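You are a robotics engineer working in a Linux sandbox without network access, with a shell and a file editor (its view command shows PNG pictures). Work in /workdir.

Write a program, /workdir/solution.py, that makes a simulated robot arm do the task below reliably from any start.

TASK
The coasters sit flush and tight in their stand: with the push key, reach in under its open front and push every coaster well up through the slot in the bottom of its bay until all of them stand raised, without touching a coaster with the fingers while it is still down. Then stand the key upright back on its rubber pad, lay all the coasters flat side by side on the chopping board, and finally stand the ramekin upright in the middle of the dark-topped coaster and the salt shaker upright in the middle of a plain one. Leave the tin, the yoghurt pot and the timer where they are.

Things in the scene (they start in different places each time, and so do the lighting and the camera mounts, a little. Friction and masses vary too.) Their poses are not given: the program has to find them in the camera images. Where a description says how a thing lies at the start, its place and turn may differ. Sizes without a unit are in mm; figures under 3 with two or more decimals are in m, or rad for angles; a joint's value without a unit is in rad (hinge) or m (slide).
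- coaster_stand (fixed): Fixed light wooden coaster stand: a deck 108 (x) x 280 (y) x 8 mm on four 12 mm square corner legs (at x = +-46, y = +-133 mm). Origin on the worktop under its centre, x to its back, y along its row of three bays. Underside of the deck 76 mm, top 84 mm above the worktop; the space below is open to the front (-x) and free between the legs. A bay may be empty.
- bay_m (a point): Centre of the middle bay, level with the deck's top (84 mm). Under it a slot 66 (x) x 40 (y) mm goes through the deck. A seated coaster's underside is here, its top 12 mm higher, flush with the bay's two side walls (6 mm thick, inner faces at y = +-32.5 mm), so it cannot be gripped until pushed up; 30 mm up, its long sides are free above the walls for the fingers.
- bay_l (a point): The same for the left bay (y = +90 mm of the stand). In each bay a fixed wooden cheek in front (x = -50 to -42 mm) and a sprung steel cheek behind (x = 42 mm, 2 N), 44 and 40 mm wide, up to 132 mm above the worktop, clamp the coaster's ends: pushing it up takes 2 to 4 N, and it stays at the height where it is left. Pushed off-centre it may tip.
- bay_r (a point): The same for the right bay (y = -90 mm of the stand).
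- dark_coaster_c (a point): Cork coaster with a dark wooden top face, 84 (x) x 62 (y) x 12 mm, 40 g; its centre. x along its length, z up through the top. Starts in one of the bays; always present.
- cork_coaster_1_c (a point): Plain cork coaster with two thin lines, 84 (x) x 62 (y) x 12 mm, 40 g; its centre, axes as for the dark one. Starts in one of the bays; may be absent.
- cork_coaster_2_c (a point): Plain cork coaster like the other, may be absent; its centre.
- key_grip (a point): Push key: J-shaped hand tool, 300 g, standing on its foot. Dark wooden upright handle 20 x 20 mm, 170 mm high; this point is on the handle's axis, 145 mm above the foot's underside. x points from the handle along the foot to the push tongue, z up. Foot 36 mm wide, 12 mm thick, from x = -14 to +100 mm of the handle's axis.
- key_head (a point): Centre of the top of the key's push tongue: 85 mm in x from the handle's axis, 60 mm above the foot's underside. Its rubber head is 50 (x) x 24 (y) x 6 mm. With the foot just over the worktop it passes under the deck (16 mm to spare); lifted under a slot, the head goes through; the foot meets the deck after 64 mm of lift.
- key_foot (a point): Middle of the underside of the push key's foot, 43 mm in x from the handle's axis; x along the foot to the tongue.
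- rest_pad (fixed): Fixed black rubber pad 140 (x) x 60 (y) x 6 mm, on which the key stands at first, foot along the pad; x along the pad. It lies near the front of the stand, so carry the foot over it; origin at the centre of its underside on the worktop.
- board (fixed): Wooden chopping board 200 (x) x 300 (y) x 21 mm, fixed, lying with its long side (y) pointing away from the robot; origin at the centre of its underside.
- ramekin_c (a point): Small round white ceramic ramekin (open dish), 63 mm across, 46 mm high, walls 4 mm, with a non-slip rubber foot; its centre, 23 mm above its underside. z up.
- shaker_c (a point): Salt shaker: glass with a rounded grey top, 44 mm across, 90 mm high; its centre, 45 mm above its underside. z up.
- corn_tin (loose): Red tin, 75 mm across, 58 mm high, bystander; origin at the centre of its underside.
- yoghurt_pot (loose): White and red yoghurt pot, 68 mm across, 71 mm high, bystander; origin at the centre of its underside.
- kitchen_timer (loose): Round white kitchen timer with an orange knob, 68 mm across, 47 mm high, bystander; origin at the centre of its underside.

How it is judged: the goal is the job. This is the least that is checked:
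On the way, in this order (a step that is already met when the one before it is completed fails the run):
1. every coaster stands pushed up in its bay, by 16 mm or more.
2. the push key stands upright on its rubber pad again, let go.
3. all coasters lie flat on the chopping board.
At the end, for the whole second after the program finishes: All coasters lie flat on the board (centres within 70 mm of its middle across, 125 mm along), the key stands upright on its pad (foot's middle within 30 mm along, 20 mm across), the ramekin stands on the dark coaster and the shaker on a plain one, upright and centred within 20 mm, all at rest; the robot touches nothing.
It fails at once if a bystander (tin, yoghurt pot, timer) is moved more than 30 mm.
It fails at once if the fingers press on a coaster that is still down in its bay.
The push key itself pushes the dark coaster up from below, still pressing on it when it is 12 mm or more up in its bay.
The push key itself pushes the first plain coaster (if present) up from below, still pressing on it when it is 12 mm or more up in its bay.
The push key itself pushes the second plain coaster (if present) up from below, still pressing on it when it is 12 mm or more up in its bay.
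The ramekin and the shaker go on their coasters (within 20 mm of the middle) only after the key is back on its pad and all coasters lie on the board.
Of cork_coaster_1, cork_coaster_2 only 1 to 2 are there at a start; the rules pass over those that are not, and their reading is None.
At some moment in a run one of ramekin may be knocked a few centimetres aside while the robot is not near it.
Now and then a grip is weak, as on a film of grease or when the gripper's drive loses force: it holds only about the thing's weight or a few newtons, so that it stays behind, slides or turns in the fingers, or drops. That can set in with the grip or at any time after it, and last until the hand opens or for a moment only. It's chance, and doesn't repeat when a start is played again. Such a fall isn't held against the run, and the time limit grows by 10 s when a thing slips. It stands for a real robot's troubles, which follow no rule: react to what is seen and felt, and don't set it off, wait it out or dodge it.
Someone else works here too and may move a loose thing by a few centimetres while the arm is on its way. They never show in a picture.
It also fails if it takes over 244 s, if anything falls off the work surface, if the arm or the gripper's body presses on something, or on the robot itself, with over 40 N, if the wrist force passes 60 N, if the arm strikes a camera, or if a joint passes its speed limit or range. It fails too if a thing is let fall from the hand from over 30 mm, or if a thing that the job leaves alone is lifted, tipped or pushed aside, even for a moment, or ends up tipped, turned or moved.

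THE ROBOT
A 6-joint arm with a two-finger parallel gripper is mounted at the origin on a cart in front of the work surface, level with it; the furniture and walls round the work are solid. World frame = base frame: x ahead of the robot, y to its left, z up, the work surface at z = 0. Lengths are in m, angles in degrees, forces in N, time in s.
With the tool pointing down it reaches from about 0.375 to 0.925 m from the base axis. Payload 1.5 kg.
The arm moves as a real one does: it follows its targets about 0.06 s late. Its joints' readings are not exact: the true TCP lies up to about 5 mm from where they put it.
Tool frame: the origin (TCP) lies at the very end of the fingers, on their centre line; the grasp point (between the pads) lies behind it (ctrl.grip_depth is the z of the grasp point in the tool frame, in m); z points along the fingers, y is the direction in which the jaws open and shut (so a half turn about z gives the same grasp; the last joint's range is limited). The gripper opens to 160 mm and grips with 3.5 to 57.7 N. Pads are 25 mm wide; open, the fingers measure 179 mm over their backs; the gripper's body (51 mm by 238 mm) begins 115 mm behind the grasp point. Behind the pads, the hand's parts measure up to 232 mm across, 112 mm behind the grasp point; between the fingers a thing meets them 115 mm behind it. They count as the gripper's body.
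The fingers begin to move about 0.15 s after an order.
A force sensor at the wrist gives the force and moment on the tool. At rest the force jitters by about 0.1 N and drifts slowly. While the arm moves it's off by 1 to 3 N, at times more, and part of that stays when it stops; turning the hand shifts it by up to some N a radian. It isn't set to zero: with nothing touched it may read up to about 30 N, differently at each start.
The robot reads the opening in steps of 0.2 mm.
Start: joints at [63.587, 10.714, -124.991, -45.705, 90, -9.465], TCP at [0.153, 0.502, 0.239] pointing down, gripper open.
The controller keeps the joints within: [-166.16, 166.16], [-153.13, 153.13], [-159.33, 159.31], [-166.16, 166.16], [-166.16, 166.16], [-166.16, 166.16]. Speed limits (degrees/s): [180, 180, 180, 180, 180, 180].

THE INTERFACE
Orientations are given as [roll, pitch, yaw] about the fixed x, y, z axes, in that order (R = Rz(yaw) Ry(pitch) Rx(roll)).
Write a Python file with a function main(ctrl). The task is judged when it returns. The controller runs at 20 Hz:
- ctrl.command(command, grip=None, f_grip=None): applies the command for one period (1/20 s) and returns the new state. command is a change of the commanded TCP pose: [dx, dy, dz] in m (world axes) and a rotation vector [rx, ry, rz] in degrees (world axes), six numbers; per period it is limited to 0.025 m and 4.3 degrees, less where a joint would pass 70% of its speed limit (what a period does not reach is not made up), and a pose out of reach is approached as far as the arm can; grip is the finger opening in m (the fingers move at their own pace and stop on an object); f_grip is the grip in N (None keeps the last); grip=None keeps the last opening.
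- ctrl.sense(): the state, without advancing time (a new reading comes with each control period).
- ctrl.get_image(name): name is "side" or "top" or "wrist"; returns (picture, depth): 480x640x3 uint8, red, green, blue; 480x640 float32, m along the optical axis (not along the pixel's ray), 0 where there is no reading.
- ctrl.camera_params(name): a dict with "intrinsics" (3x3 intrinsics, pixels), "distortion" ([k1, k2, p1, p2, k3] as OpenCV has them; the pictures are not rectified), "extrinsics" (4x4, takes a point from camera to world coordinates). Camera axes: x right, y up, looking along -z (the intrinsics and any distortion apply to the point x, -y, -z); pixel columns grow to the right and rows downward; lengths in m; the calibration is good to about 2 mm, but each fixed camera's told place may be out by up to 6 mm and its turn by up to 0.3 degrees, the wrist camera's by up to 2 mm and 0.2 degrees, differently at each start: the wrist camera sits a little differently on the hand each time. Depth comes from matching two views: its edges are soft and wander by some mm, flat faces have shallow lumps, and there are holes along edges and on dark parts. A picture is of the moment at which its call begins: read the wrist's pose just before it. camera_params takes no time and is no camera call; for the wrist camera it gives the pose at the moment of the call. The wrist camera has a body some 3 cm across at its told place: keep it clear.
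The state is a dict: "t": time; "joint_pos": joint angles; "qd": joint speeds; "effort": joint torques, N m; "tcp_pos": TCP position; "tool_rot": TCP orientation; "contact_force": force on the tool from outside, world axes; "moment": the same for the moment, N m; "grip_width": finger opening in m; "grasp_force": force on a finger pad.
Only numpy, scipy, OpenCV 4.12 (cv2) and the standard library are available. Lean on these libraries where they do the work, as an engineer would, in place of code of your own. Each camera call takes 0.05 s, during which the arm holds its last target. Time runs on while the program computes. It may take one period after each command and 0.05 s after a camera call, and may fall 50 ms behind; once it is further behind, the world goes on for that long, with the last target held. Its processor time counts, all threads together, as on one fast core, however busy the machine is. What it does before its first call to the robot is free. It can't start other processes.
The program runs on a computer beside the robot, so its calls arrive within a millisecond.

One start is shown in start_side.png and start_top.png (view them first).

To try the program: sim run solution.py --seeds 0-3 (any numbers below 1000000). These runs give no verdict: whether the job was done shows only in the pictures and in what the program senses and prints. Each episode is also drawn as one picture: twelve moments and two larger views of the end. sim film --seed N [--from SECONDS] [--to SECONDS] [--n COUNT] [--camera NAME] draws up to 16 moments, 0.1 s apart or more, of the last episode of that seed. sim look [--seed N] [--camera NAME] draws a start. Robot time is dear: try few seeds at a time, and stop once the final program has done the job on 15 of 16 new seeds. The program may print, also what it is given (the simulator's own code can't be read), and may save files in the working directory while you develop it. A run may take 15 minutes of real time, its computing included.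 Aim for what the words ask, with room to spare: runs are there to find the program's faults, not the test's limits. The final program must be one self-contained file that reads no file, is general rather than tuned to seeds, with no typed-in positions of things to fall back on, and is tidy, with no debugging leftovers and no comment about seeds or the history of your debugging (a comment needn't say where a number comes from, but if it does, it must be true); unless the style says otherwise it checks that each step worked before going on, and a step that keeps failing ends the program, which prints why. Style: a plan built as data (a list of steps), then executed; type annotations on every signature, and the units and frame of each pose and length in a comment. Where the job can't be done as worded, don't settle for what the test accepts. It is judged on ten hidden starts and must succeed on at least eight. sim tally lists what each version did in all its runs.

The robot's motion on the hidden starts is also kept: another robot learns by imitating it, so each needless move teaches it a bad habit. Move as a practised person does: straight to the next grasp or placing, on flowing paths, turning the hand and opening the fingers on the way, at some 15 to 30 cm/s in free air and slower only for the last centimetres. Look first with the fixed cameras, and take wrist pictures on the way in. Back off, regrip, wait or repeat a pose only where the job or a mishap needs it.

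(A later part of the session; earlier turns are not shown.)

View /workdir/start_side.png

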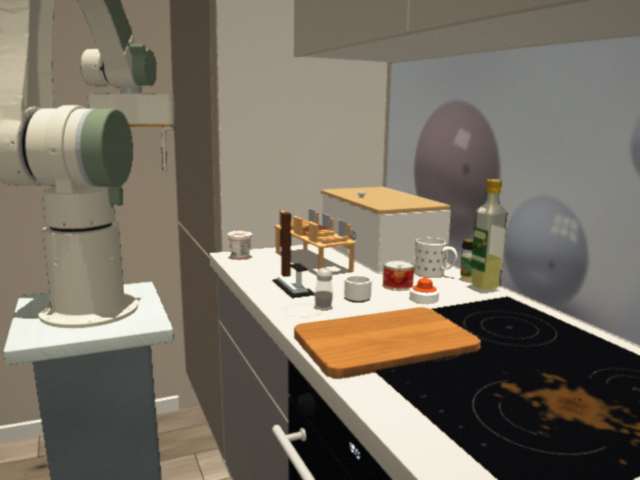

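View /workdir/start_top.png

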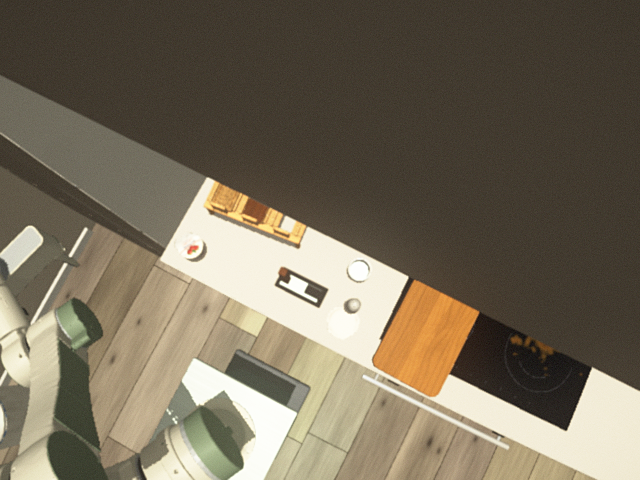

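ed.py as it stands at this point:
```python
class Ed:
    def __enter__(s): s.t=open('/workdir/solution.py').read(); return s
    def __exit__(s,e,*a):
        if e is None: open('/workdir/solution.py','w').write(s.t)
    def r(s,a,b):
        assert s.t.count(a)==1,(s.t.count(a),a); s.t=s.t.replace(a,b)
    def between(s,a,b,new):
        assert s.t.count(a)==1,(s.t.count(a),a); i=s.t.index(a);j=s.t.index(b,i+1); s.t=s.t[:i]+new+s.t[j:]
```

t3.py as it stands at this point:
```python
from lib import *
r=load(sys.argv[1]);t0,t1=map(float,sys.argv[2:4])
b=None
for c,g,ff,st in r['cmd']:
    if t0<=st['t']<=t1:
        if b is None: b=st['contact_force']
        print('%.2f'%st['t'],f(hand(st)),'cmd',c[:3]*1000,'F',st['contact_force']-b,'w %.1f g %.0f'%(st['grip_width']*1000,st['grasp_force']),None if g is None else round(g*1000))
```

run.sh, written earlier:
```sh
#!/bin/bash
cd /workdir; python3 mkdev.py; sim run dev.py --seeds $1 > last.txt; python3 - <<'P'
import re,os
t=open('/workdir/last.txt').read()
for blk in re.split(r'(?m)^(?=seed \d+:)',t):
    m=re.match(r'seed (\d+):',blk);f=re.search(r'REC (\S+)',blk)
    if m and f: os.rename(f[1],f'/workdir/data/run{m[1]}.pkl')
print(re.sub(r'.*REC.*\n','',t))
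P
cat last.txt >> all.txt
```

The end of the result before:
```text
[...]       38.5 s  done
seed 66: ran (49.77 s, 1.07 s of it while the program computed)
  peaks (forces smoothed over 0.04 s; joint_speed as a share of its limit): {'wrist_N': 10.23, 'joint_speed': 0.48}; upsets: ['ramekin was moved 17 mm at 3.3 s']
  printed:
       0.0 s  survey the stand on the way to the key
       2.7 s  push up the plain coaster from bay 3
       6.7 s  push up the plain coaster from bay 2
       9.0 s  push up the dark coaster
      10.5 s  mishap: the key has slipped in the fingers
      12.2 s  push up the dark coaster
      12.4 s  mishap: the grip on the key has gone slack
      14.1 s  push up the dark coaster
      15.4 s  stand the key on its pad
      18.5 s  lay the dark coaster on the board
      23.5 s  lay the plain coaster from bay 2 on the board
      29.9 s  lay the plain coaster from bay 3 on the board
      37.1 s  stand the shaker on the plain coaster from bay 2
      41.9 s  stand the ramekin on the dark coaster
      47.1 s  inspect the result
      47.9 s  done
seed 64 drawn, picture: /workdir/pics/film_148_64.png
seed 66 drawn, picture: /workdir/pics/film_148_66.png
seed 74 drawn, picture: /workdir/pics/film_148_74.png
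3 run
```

```bash
cd /workdir && python3 rep.py 66 8 16 | cut -c1-150; cp m.png m3.png; python3 rep.py 64 0 14 | cut -c1-150
```

View /workdir/m2.png

View /workdir/m3.png

```text
  8.22 follow  pic6   key                      [459.6  94.2   6.7  -5.   -0.   -0. ] d [-0.1 -0.9 -2.7 -0.   0.   0. ] True 30ms
  8.22 slip    pic6   None                     None d None 2.8 31ms
  9.02 find_coaster pic7   plain coaster from bay 2 [539.9  82.2 113.2  -5.    0.3  -0.4] d [-3.5 -0.2 30.7 -0.1  0.3 -0.4] True 14ms
  9.02 find    pic7   plain coaster from bay 2 [539.9  82.2 113.2  -5.    0.3  -0.4] d [-3.5 -0.2 30.7 -0.1  0.3 -0.4] True 14ms
  9.02 follow  pic7   key                      [458.3  88.9  53.4  -4.8  -0.1  -0.1] d [-0.1 -1.  -2.7  0.  -0.  -0.1] True 25ms
  9.02 slip    pic7   None                     None d None 2.9 26ms
 10.47 follow  pic8   key                      [448.1   2.9   6.9  -5.1  -0.1  -0.5] d [-0.2 -2.1 -2.7  0.  -0.  -0.4] True 28ms
 10.47 slip    pic8   None                     None d None 3.5 30ms
 10.77 follow  pic9   key                      [450.1  -1.2   8.   -4.9  -0.   -0.5] d [-0.  -0.1  0.1  0.  -0.  -0. ] True 13ms
 10.77 slip    pic9   None                     None d None 0.1 14ms
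 11.57 follow  pic10  key                      [451.   -0.6   5.6  -4.8  -0.1   0.1] d [ 0.   0.2  0.5 -0.  -0.   0.2] True 25ms
 12.67 follow  pic11  key                      [450.6  -0.7   5.1  -4.8  -0.1   0.1] d [-0.  -0.3 -1.9 -0.  -0.   0. ] True 27ms
 12.67 slip    pic11  None                     None d None 1.9 28ms
 13.47 follow  pic12  key                      [450.6  -0.3   5.6  -4.8   0.    0.2] d [ 0.   0.2  1.2 -0.   0.   0.2] True 24ms
 14.67 follow  pic13  key                      [450.7  -0.8   8.5  -4.9   0.    0.1] d [-0.  -0.  -0.5 -0.  -0.  -0. ] True 24ms
 14.67 slip    pic13  None                     None d None 0.5 25ms
 15.47 find_coaster pic14  dark coaster             [532.5  -7.8 115.9  -5.1   0.3  -0.1] d [-3.3 -0.5 33.5 -0.2  0.3 -0.1] True 15ms
 15.47 find    pic14  dark coaster             [532.5  -7.8 115.9  -5.1   0.3  -0.1] d [-3.3 -0.5 33.5 -0.2  0.3 -0.1] True 15ms
 15.47 follow  pic14  key                      [450.8  -0.2  55.8  -4.9  -0.1  -0.1] d [-0.  -0.4 -0.4 -0.  -0.  -0.1] True 22ms
 15.47 slip    pic14  None                     None d None 0.6 23ms
  2.45 find    pic2   key                      [422.8 151.    2.9 -83.2   0.    0. ] d [-0.7  6.4 -5.7 -0.2  0.   0. ] True 21ms
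  3.80 find    pic3   ramekin                  [510.2 -14.9  -2.    0.    0.    0. ] d [24.2 -6.9  1.4  0.   0.   0. ] True 38ms
  4.40 find    pic4   ramekin                  [510.7 -15.3  -2.    0.    0.    0. ] d [ 0.5 -0.5  0.1  0.   0.   0. ] True 39ms
  5.75 follow  pic5   ramekin                  [509.3 -15.3  13.    0.1   0.1   0.1] d [ 0.1 -0.   0.5  0.   0.   0. ] True 37ms
  5.75 slip    pic5   None                     None d None 0.5 38ms
  6.80 follow  pic6   ramekin                  [ 530.9 -110.3   44.6   -0.     0.2    0.1] d [-0.1 -0.   0.4 -0.   0.   0. ] True 30ms
  6.80 slip    pic6   None                     None d None 0.4 32ms
  7.70 find    pic7   ramekin                  [ 538.2 -112.7   -1.8    0.     0.     0. ] d [ 4.9 -1.3  0.5 -0.   0.   0. ] True 34ms
  9.80 find    pic8   key                      [422.8 151.    2.9 -83.2   0.    0. ] d [0. 0. 0. 0. 0. 0.] False 3ms
 10.75 find    pic9   key                      [422.8 151.    2.9 -83.2   0.    0. ] d [0. 0. 0. 0. 0. 0.] False 4ms
 11.80 find    pic10  key                      [422.1 153.3   3.7 -82.8   0.    0. ] d [-0.6  2.2  0.8  0.4  0.   0. ] True 36ms
 12.80 find    pic11  key                      [422.1 153.3   3.7 -82.8   0.    0. ] d [0. 0. 0. 0. 0. 0.] False 3ms
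 13.75 find    pic12  key                      [422.1 153.3   3.7 -82.8   0.    0. ] d [0. 0. 0. 0. 0. 0.] False 4ms
```

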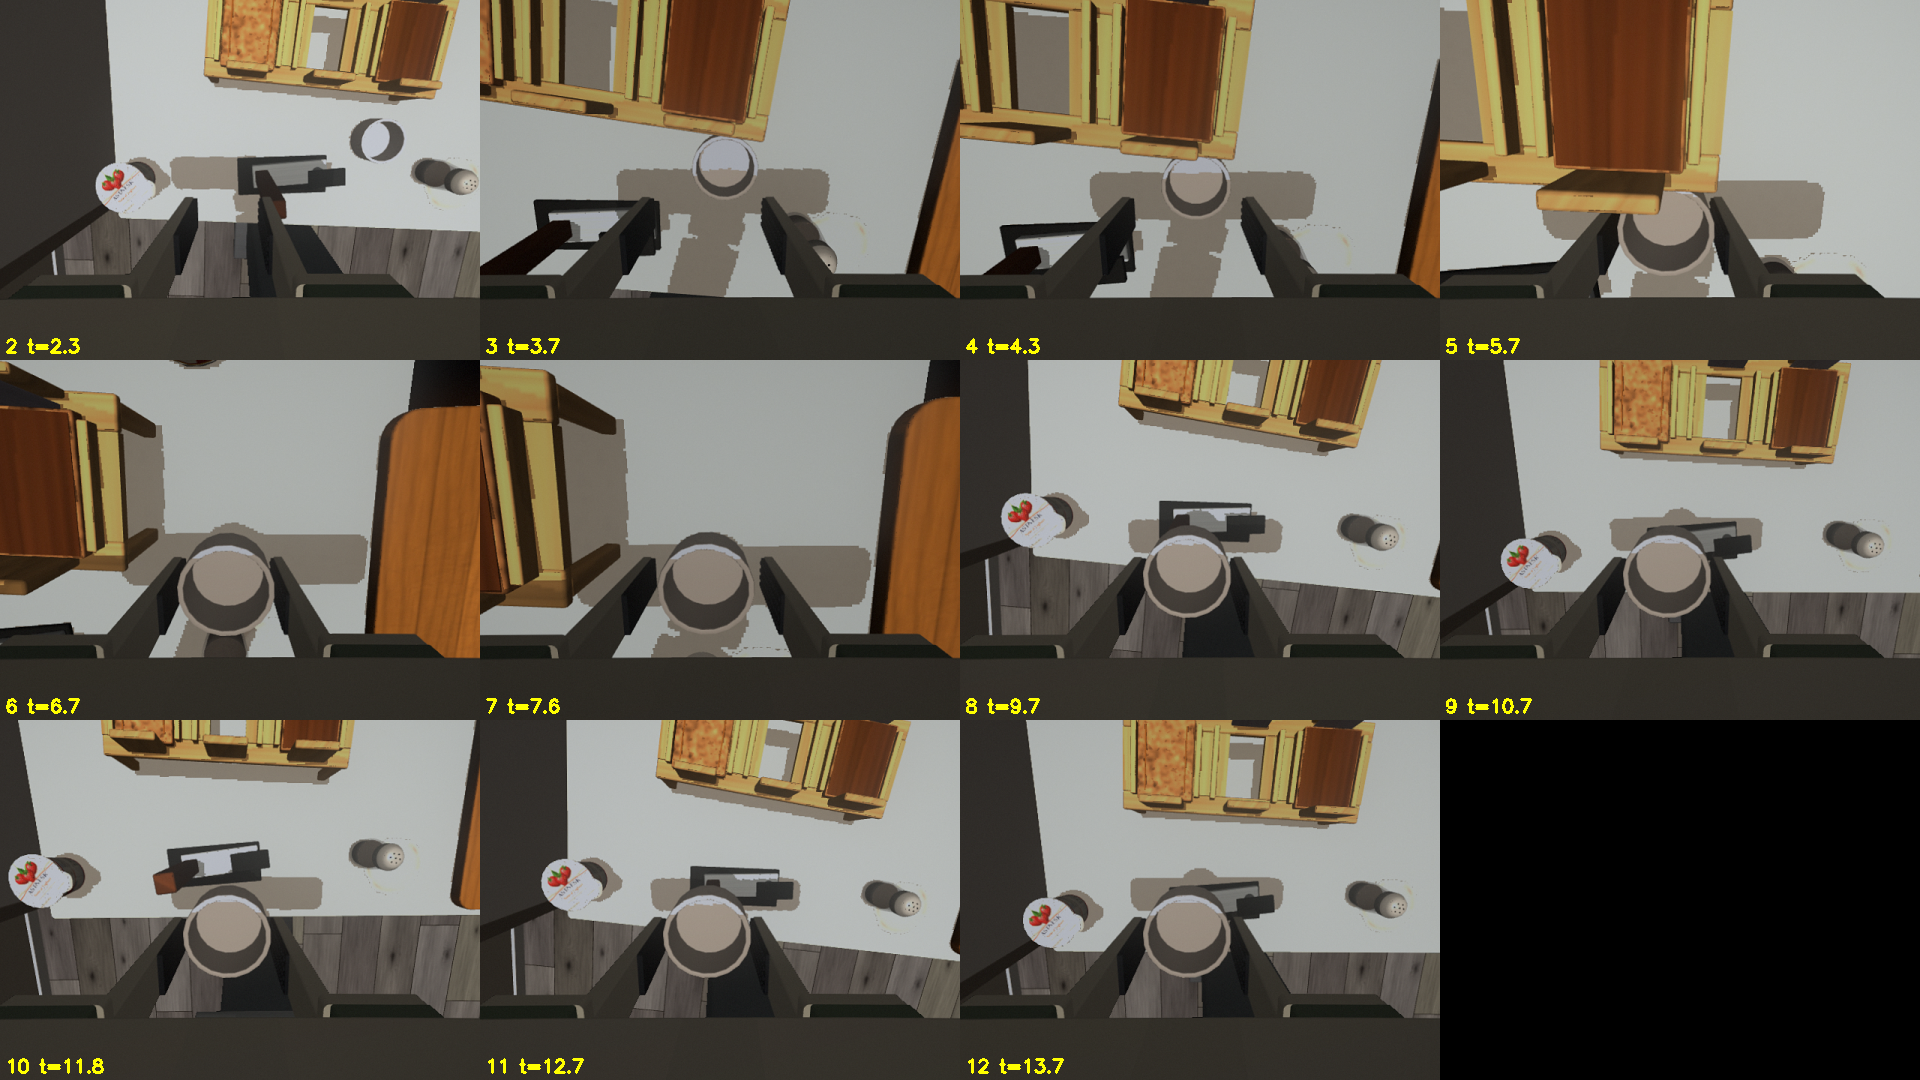

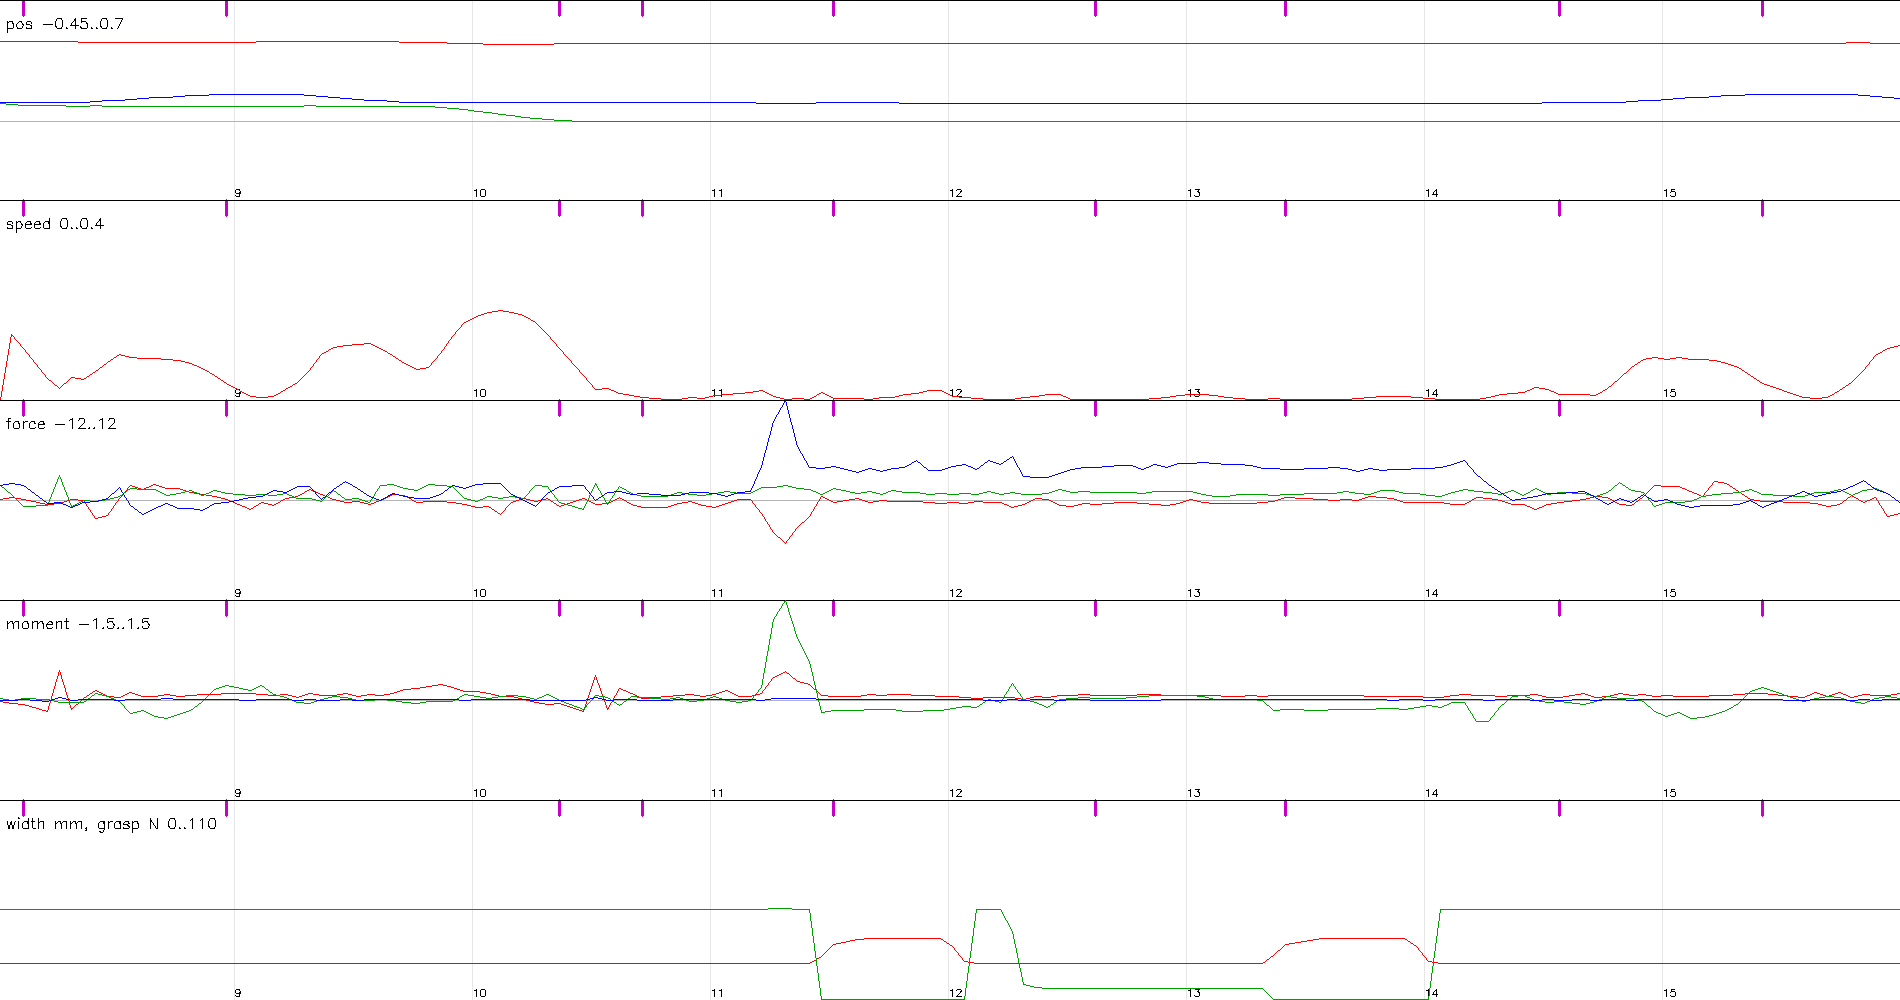

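```bash
cd /workdir && python3 - <<'E'
import sys;sys.path.insert(0,'/workdir')
from ed import Ed
with Ed() as e:
    e.r('''            arm.opening = self.grip.opening
            arm.breathe()
            self.travel(Space(scene), self.hover_pose(thing))
            aim = compose(thing.pose, self.grip.hand)
            arm.run(left=arm.add([aim], NEAR_SPEED * (1 + 4 * (arm.end[2] - aim[2]))) - 2)
''','''            arm.breathe()
            retreat = len(arm.queue)  # periods until the fingers are clear of what they let go
            self.travel(Space(scene), self.hover_pose(thing))
            arm.run(left=len(arm.queue) - retreat)
            arm.opening = self.grip.opening
            aim = compose(thing.pose, self.grip.hand)
            arm.run(left=arm.add([aim], NEAR_SPEED * (1 + 4 * (arm.end[2] - aim[2]))) - 2)
''')
    e.r("return np.r_[hand, finger_probes(self.arm.opening)]","return np.r_[hand, finger_probes(self.grip.opening)]")
E
./run.sh 64,20,57,56
```

```text
seed 64: ran (37.73 s, 1.82 s of it while the program computed)
  peaks (forces smoothed over 0.04 s; joint_speed as a share of its limit): {'wrist_N': 53.65, 'joint_speed': 0.51}; upsets: ['ramekin was moved 25 mm at 2.6 s']
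  printed:
       0.0 s  survey the stand on the way to the key
       2.4 s  clear the key's way
       4.3 s  mishap: the ramekin is not where it should be
       4.6 s  push up the plain coaster from bay 3
       9.5 s  clear the key's way
      15.5 s  mishap: the ramekin is not where it should be
      15.7 s  push up the dark coaster
      19.3 s  mishap: there is no clear way for the key
      21.0 s  push up the dark coaster
      21.1 s  mishap: there is no clear way for the key
      22.8 s  push up the dark coaster
      23.2 s  mishap: the grip on the key has gone slack
      24.9 s  push up the dark coaster
      25.0 s  mishap: there is no clear way for the key
      26.7 s  push up the dark coaster
      26.9 s  mishap: there is no clear way for the key
      28.6 s  push up the dark coaster
      31.4 s  stand the key on its pad
      31.9 s  mishap: the hand met a force of 30 N
      32.2 s  stand the key on its pad
      32.8 s  mishap: the hand met a force of 20 N
      33.0 s  stand the key on its pad
      33.7 s  mishap: the hand met a force of 22 N
      34.0 s  stand the key on its pad
      34.6 s  mishap: the hand met a force of 32 N
      34.8 s  stand the key on its pad
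      35.3 s  mishap: the hand met a force of 19 N
      35.5 s  stand the key on its pad
      36.1 s  mishap: the hand met a force of 30 N
    stopped: could not stand the key on its pad: the hand met a force of 30 N
seed 20: ran (40.33 s, 0.58 s of it while the program computed)
  peaks (forces smoothed over 0.04 s; joint_speed as a share of its limit): {'wrist_N': 8.99, 'joint_speed': 0.52}; upsets: ['ramekin was moved 26 mm at 3.1 s']
  printed:
       0.0 s  survey the stand on the way to the key
       2.6 s  push up the dark coaster
       7.9 s  push up the plain coaster from bay 1
      10.1 s  stand the key on its pad
      14.1 s  lay the plain coaster from bay 1 on the board
      19.6 s  lay the dark coaster on the board
      26.3 s  stand the shaker on the plain coaster from bay 1
      32.6 s  stand the ramekin on the dark coaster
      37.8 s  inspect the result
      38.6 s  done
seed 57: ran (51.43 s, 0.92 s of it while the program computed)
  peaks (forces smoothed over 0.04 s; joint_speed as a share of its limit): {'wrist_N': 7.03, 'joint_speed': 0.46}; upsets: ['ramekin knocked at 35.2 s']
  printed:
       0.0 s  survey the stand on the way to the key
       2.7 s  push up the dark coaster
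       8.8 s  push up the plain coaster from bay 2
      11.1 s  push up the plain coaster from bay 1
      13.4 s  stand the key on its pad
      18.7 s  lay the plain coaster from bay 1 on the board
      24.2 s  lay the plain coaster from bay 2 on the board
      31.2 s  lay the dark coaster on the board
      38.9 s  stand the shaker on the plain coaster from bay 1
      43.9 s  stand the ramekin on the dark coaster
      48.9 s  inspect the result
      49.6 s  done
seed 56: ran (39.3 s, 0.65 s of it while the program computed)
  peaks (forces smoothed over 0.04 s; joint_speed as a share of its limit): {'wrist_N': 7.82, 'joint_speed': 0.42}
  printed:
       0.0 s  survey the stand on the way to the key
       2.3 s  push up the plain coaster from bay 3
       6.4 s  push up the dark coaster
       8.6 s  stand the key on its pad
      11.7 s  lay the dark coaster on the board
      17.7 s  lay the plain coaster from bay 3 on the board
      25.5 s  stand the shaker on the plain coaster from bay 3
      31.0 s  stand the ramekin on the dark coaster
      36.9 s  inspect the result
      37.6 s  done
seed 20 drawn, picture: /workdir/pics/film_152_20.png
seed 56 drawn, picture: /workdir/pics/film_152_56.png
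seed 57 drawn, picture: /workdir/pics/film_152_57.png
seed 64 drawn, picture: /workdir/pics/film_152_64.png
4 run
```

```bash
cd /workdir && python3 rep.py 64 0 33 | grep -v "slip\|find_coaster"| cut -c1-150; python3 t3.py 64 31.3 32.3
```

View /workdir/m2.png

```text
  2.37 find    pic2   key                      [422.5 153.3   2.9 -83.2   0.    0. ] d [-1.   8.7 -5.7 -0.2  0.   0. ] True 22ms
  3.72 find    pic3   ramekin                  [510.4 -14.9  -2.1   0.    0.    0. ] d [24.4 -6.9  1.3  0.   0.   0. ] True 28ms
  4.32 find    pic4   ramekin                  [510.4 -14.9  -2.1   0.    0.    0. ] d [0. 0. 0. 0. 0. 0.] False 4ms
  6.12 find    pic5   key                      [422.2 154.1   3.4 -82.4   0.    0. ] d [-0.3  0.7  0.5  0.8  0.   0. ] True 17ms
  8.77 follow  pic6   key                      [516.9 185.6   7.4  -6.3   0.1  -0.3] d [-0.1 -1.1  0.6  0.   0.  -0.3] True 14ms
  9.57 find    pic7   plain coaster from bay 3 [604.5 185.3 111.3  -2.7   0.4  -0.1] d [-2.7  1.3 30.7  0.1  0.4 -0.1] True 15ms
  9.57 follow  pic7   key                      [522.3 188.6  51.8  -2.8  -0.    0.1] d [ 0.   0.  -2.2 -0.  -0.   0.1] True 27ms
 11.52 follow  pic8   key                      [425.  165.8   6.  -81.7   0.    0.5] d [ 0.9  0.1 -2.2 -0.  -0.   0.4] True 16ms
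 12.22 find    pic9   key                      [420.7 166.4   4.  -86.2   0.    0. ] d [ 0.   2.1 -2.4 -0.9 -0.  -0.2] True 34ms
 13.97 find    pic10  ramekin                  [723.6 -77.3   7.    0.    0.    0. ] d [213.6 -61.3   9.3   0.    0.    0. ] True 94ms
 15.47 find    pic11  ramekin                  [723.6 -77.3   7.    0.    0.    0. ] d [0. 0. 0. 0. 0. 0.] False 6ms
 17.93 find    pic12  key                      [420.6 165.9   3.3 -86.    0.    0. ] d [-0.1 -0.5 -0.6  0.1  0.   0. ] True 24ms
 19.57 follow  pic13  key                      [416.7 166.3   4.3 -86.    0.2  -0.5] d [-0.6 -0.   1.  -0.   0.  -0.1] True 13ms
 20.38 follow  pic14  key                      [416.4 166.3   4.1 -86.   -0.   -0.2] d [-0.9 -0.1  0.8 -0.   0.  -0.3] True 24ms
 21.43 follow  pic15  key                      [416.3 167.    4.6 -86.    0.1  -0.2] d [0.4 0.  0.  0.  0.  0.1] True 19ms
 22.23 follow  pic16  key                      [418.4 166.7   4.2 -86.1  -0.    0.1] d [ 0.1  0.   0.1 -0.  -0.  -0.1] True 16ms
 23.46 follow  pic17  key                      [418.1 166.8   4.2 -85.5   0.1  -0.3] d [-0.5 -0.  -1.9 -0.  -0.  -0.3] True 14ms
 24.26 follow  pic18  key                      [417.7 166.7   4.2 -85.6   0.   -0.2] d [-1.2 -0.1  0.9 -0.  -0.  -0.3] True 18ms
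 25.31 follow  pic19  key                      [416.9 167.4   4.3 -85.6   0.1  -0.3] d [0.2 0.  0.  0.  0.  0.1] True 20ms
 26.11 follow  pic20  key                      [418.6 166.9   4.2 -85.6  -0.   -0.3] d [-0.3 -0.   0.1 -0.  -0.  -0.6] True 21ms
 27.16 follow  pic21  key                      [417.6 167.8   4.3 -85.6   0.1  -0.3] d [ 0.3  0.  -0.   0.   0.   0.3] True 23ms
 27.96 follow  pic22  key                      [419.  167.3   4.2 -85.7  -0.   -0.2] d [-0.7 -0.1 -0.  -0.  -0.  -0.4] True 24ms
 30.68 follow  pic23  key                      [513.2   8.2   6.8   2.2   0.1  -0.2] d [ 0.  -0.4 -0.1 -0.  -0.  -0.2] True 23ms
 31.48 find    pic24  dark coaster             [595.6   4.1 114.6  -2.5   0.1  -0.3] d [-2.8 -0.2 34.   0.3  0.1 -0.3] True 14ms
 31.48 follow  pic24  key                      [516.7   1.6  54.2   1.2  -0.1  -0.3] d [ 0.  -0.4 -0.  -0.  -0.  -0.2] True 20ms
 32.24 follow  pic25  key                      [523.3   1.4  43.6   1.1  -0.8  -0.2] d [ 0.  -0.3 -0.  -0.  -0.  -0.2] True 18ms
31.33 [516.1   2.2 149.4  91.2   0.1  -0.1] cmd [0.  0.  2.4] F [0. 0. 0.] w 19.8 g 50 0
31.38 [516.3   2.3 152.1  91.2   0.1  -0.1] cmd [0.  0.  1.6] F [-0.1 -0.1  1.1] w 19.8 g 50 0
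31.43 [516.5   2.3 153.9  91.2   0.1  -0.1] cmd [0. 0. 1.] F [ 0.4 -0.5  1.6] w 19.8 g 50 0
31.59 [516.8   2.4 154.7  91.2   0.   -0.1] cmd [0.  0.  0.3] F [ 0.9 -0.7  1.4] w 19.8 g 50 0
31.64 [516.8   2.4 154.7  91.2   0.   -0.1] cmd [ 0.   0.  -0.5] F [ 1.  -0.6  1.5] w 19.8 g 50 0
31.69 [516.9   2.4 154.6  91.2   0.   -0.2] cmd [ 0.   0.  -1.3] F [ 1.  -0.8  2. ] w 19.8 g 50 0
31.74 [517.5   2.5 153.8  91.2   0.   -0.2] cmd [ 0.   0.  -2.1] F [ 1.1 -0.3  2.2] w 19.8 g 50 0
31.79 [518.3   2.3 152.4  91.2   0.   -0.3] cmd [ 0.   0.  -3.2] F [ 1.4 -0.3  2. ] w 19.8 g 50 0
31.84 [518.6   2.2 149.4  91.2   0.   -0.4] cmd [ 0.   0.  -4.1] F [1.  0.2 2.2] w 19.8 g 50 0
31.89 [518.1   2.4 144.9  91.2   0.   -0.3] cmd [ 0.   0.  -4.7] F [ 1.8 -0.8  1.4] w 19.8 g 50 0
31.94 [520.3   3.2 142.1  91.2  -0.1  -0.7] cmd [ 0.   0.  -5.1] F [-6.8  4.5 30.5] w 19.8 g 50 0
31.99 [525.3   2.3 141.8  91.2   0.1  -1.5] cmd [3.9 0.8 8.3] F [-3.5  4.2 44.8] w 19.8 g 50 0
32.04 [525.6   2.3 142.   91.2  -0.1  -1.4] cmd [-0.1  0.1  0.7] F [ 5.8  0.6 10.1] w 19.8 g 50 0
32.09 [522.6   2.1 142.8  91.2   0.1  -1. ] cmd [0.4 0.1 0.6] F [-0.5 -0.5  5.5] w 19.8 g 50 0
32.14 [522.1   2.3 143.1  91.2  -0.   -0.9] cmd [0. 0. 0.] F [1.6 0.1 4.5] w 19.8 g 50 0
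32.19 [521.9   1.9 143.2  91.1   0.   -0.9] cmd [0. 0. 0.] F [ 1.1 -1.6  4.8] w 19.8 g 50 0
```

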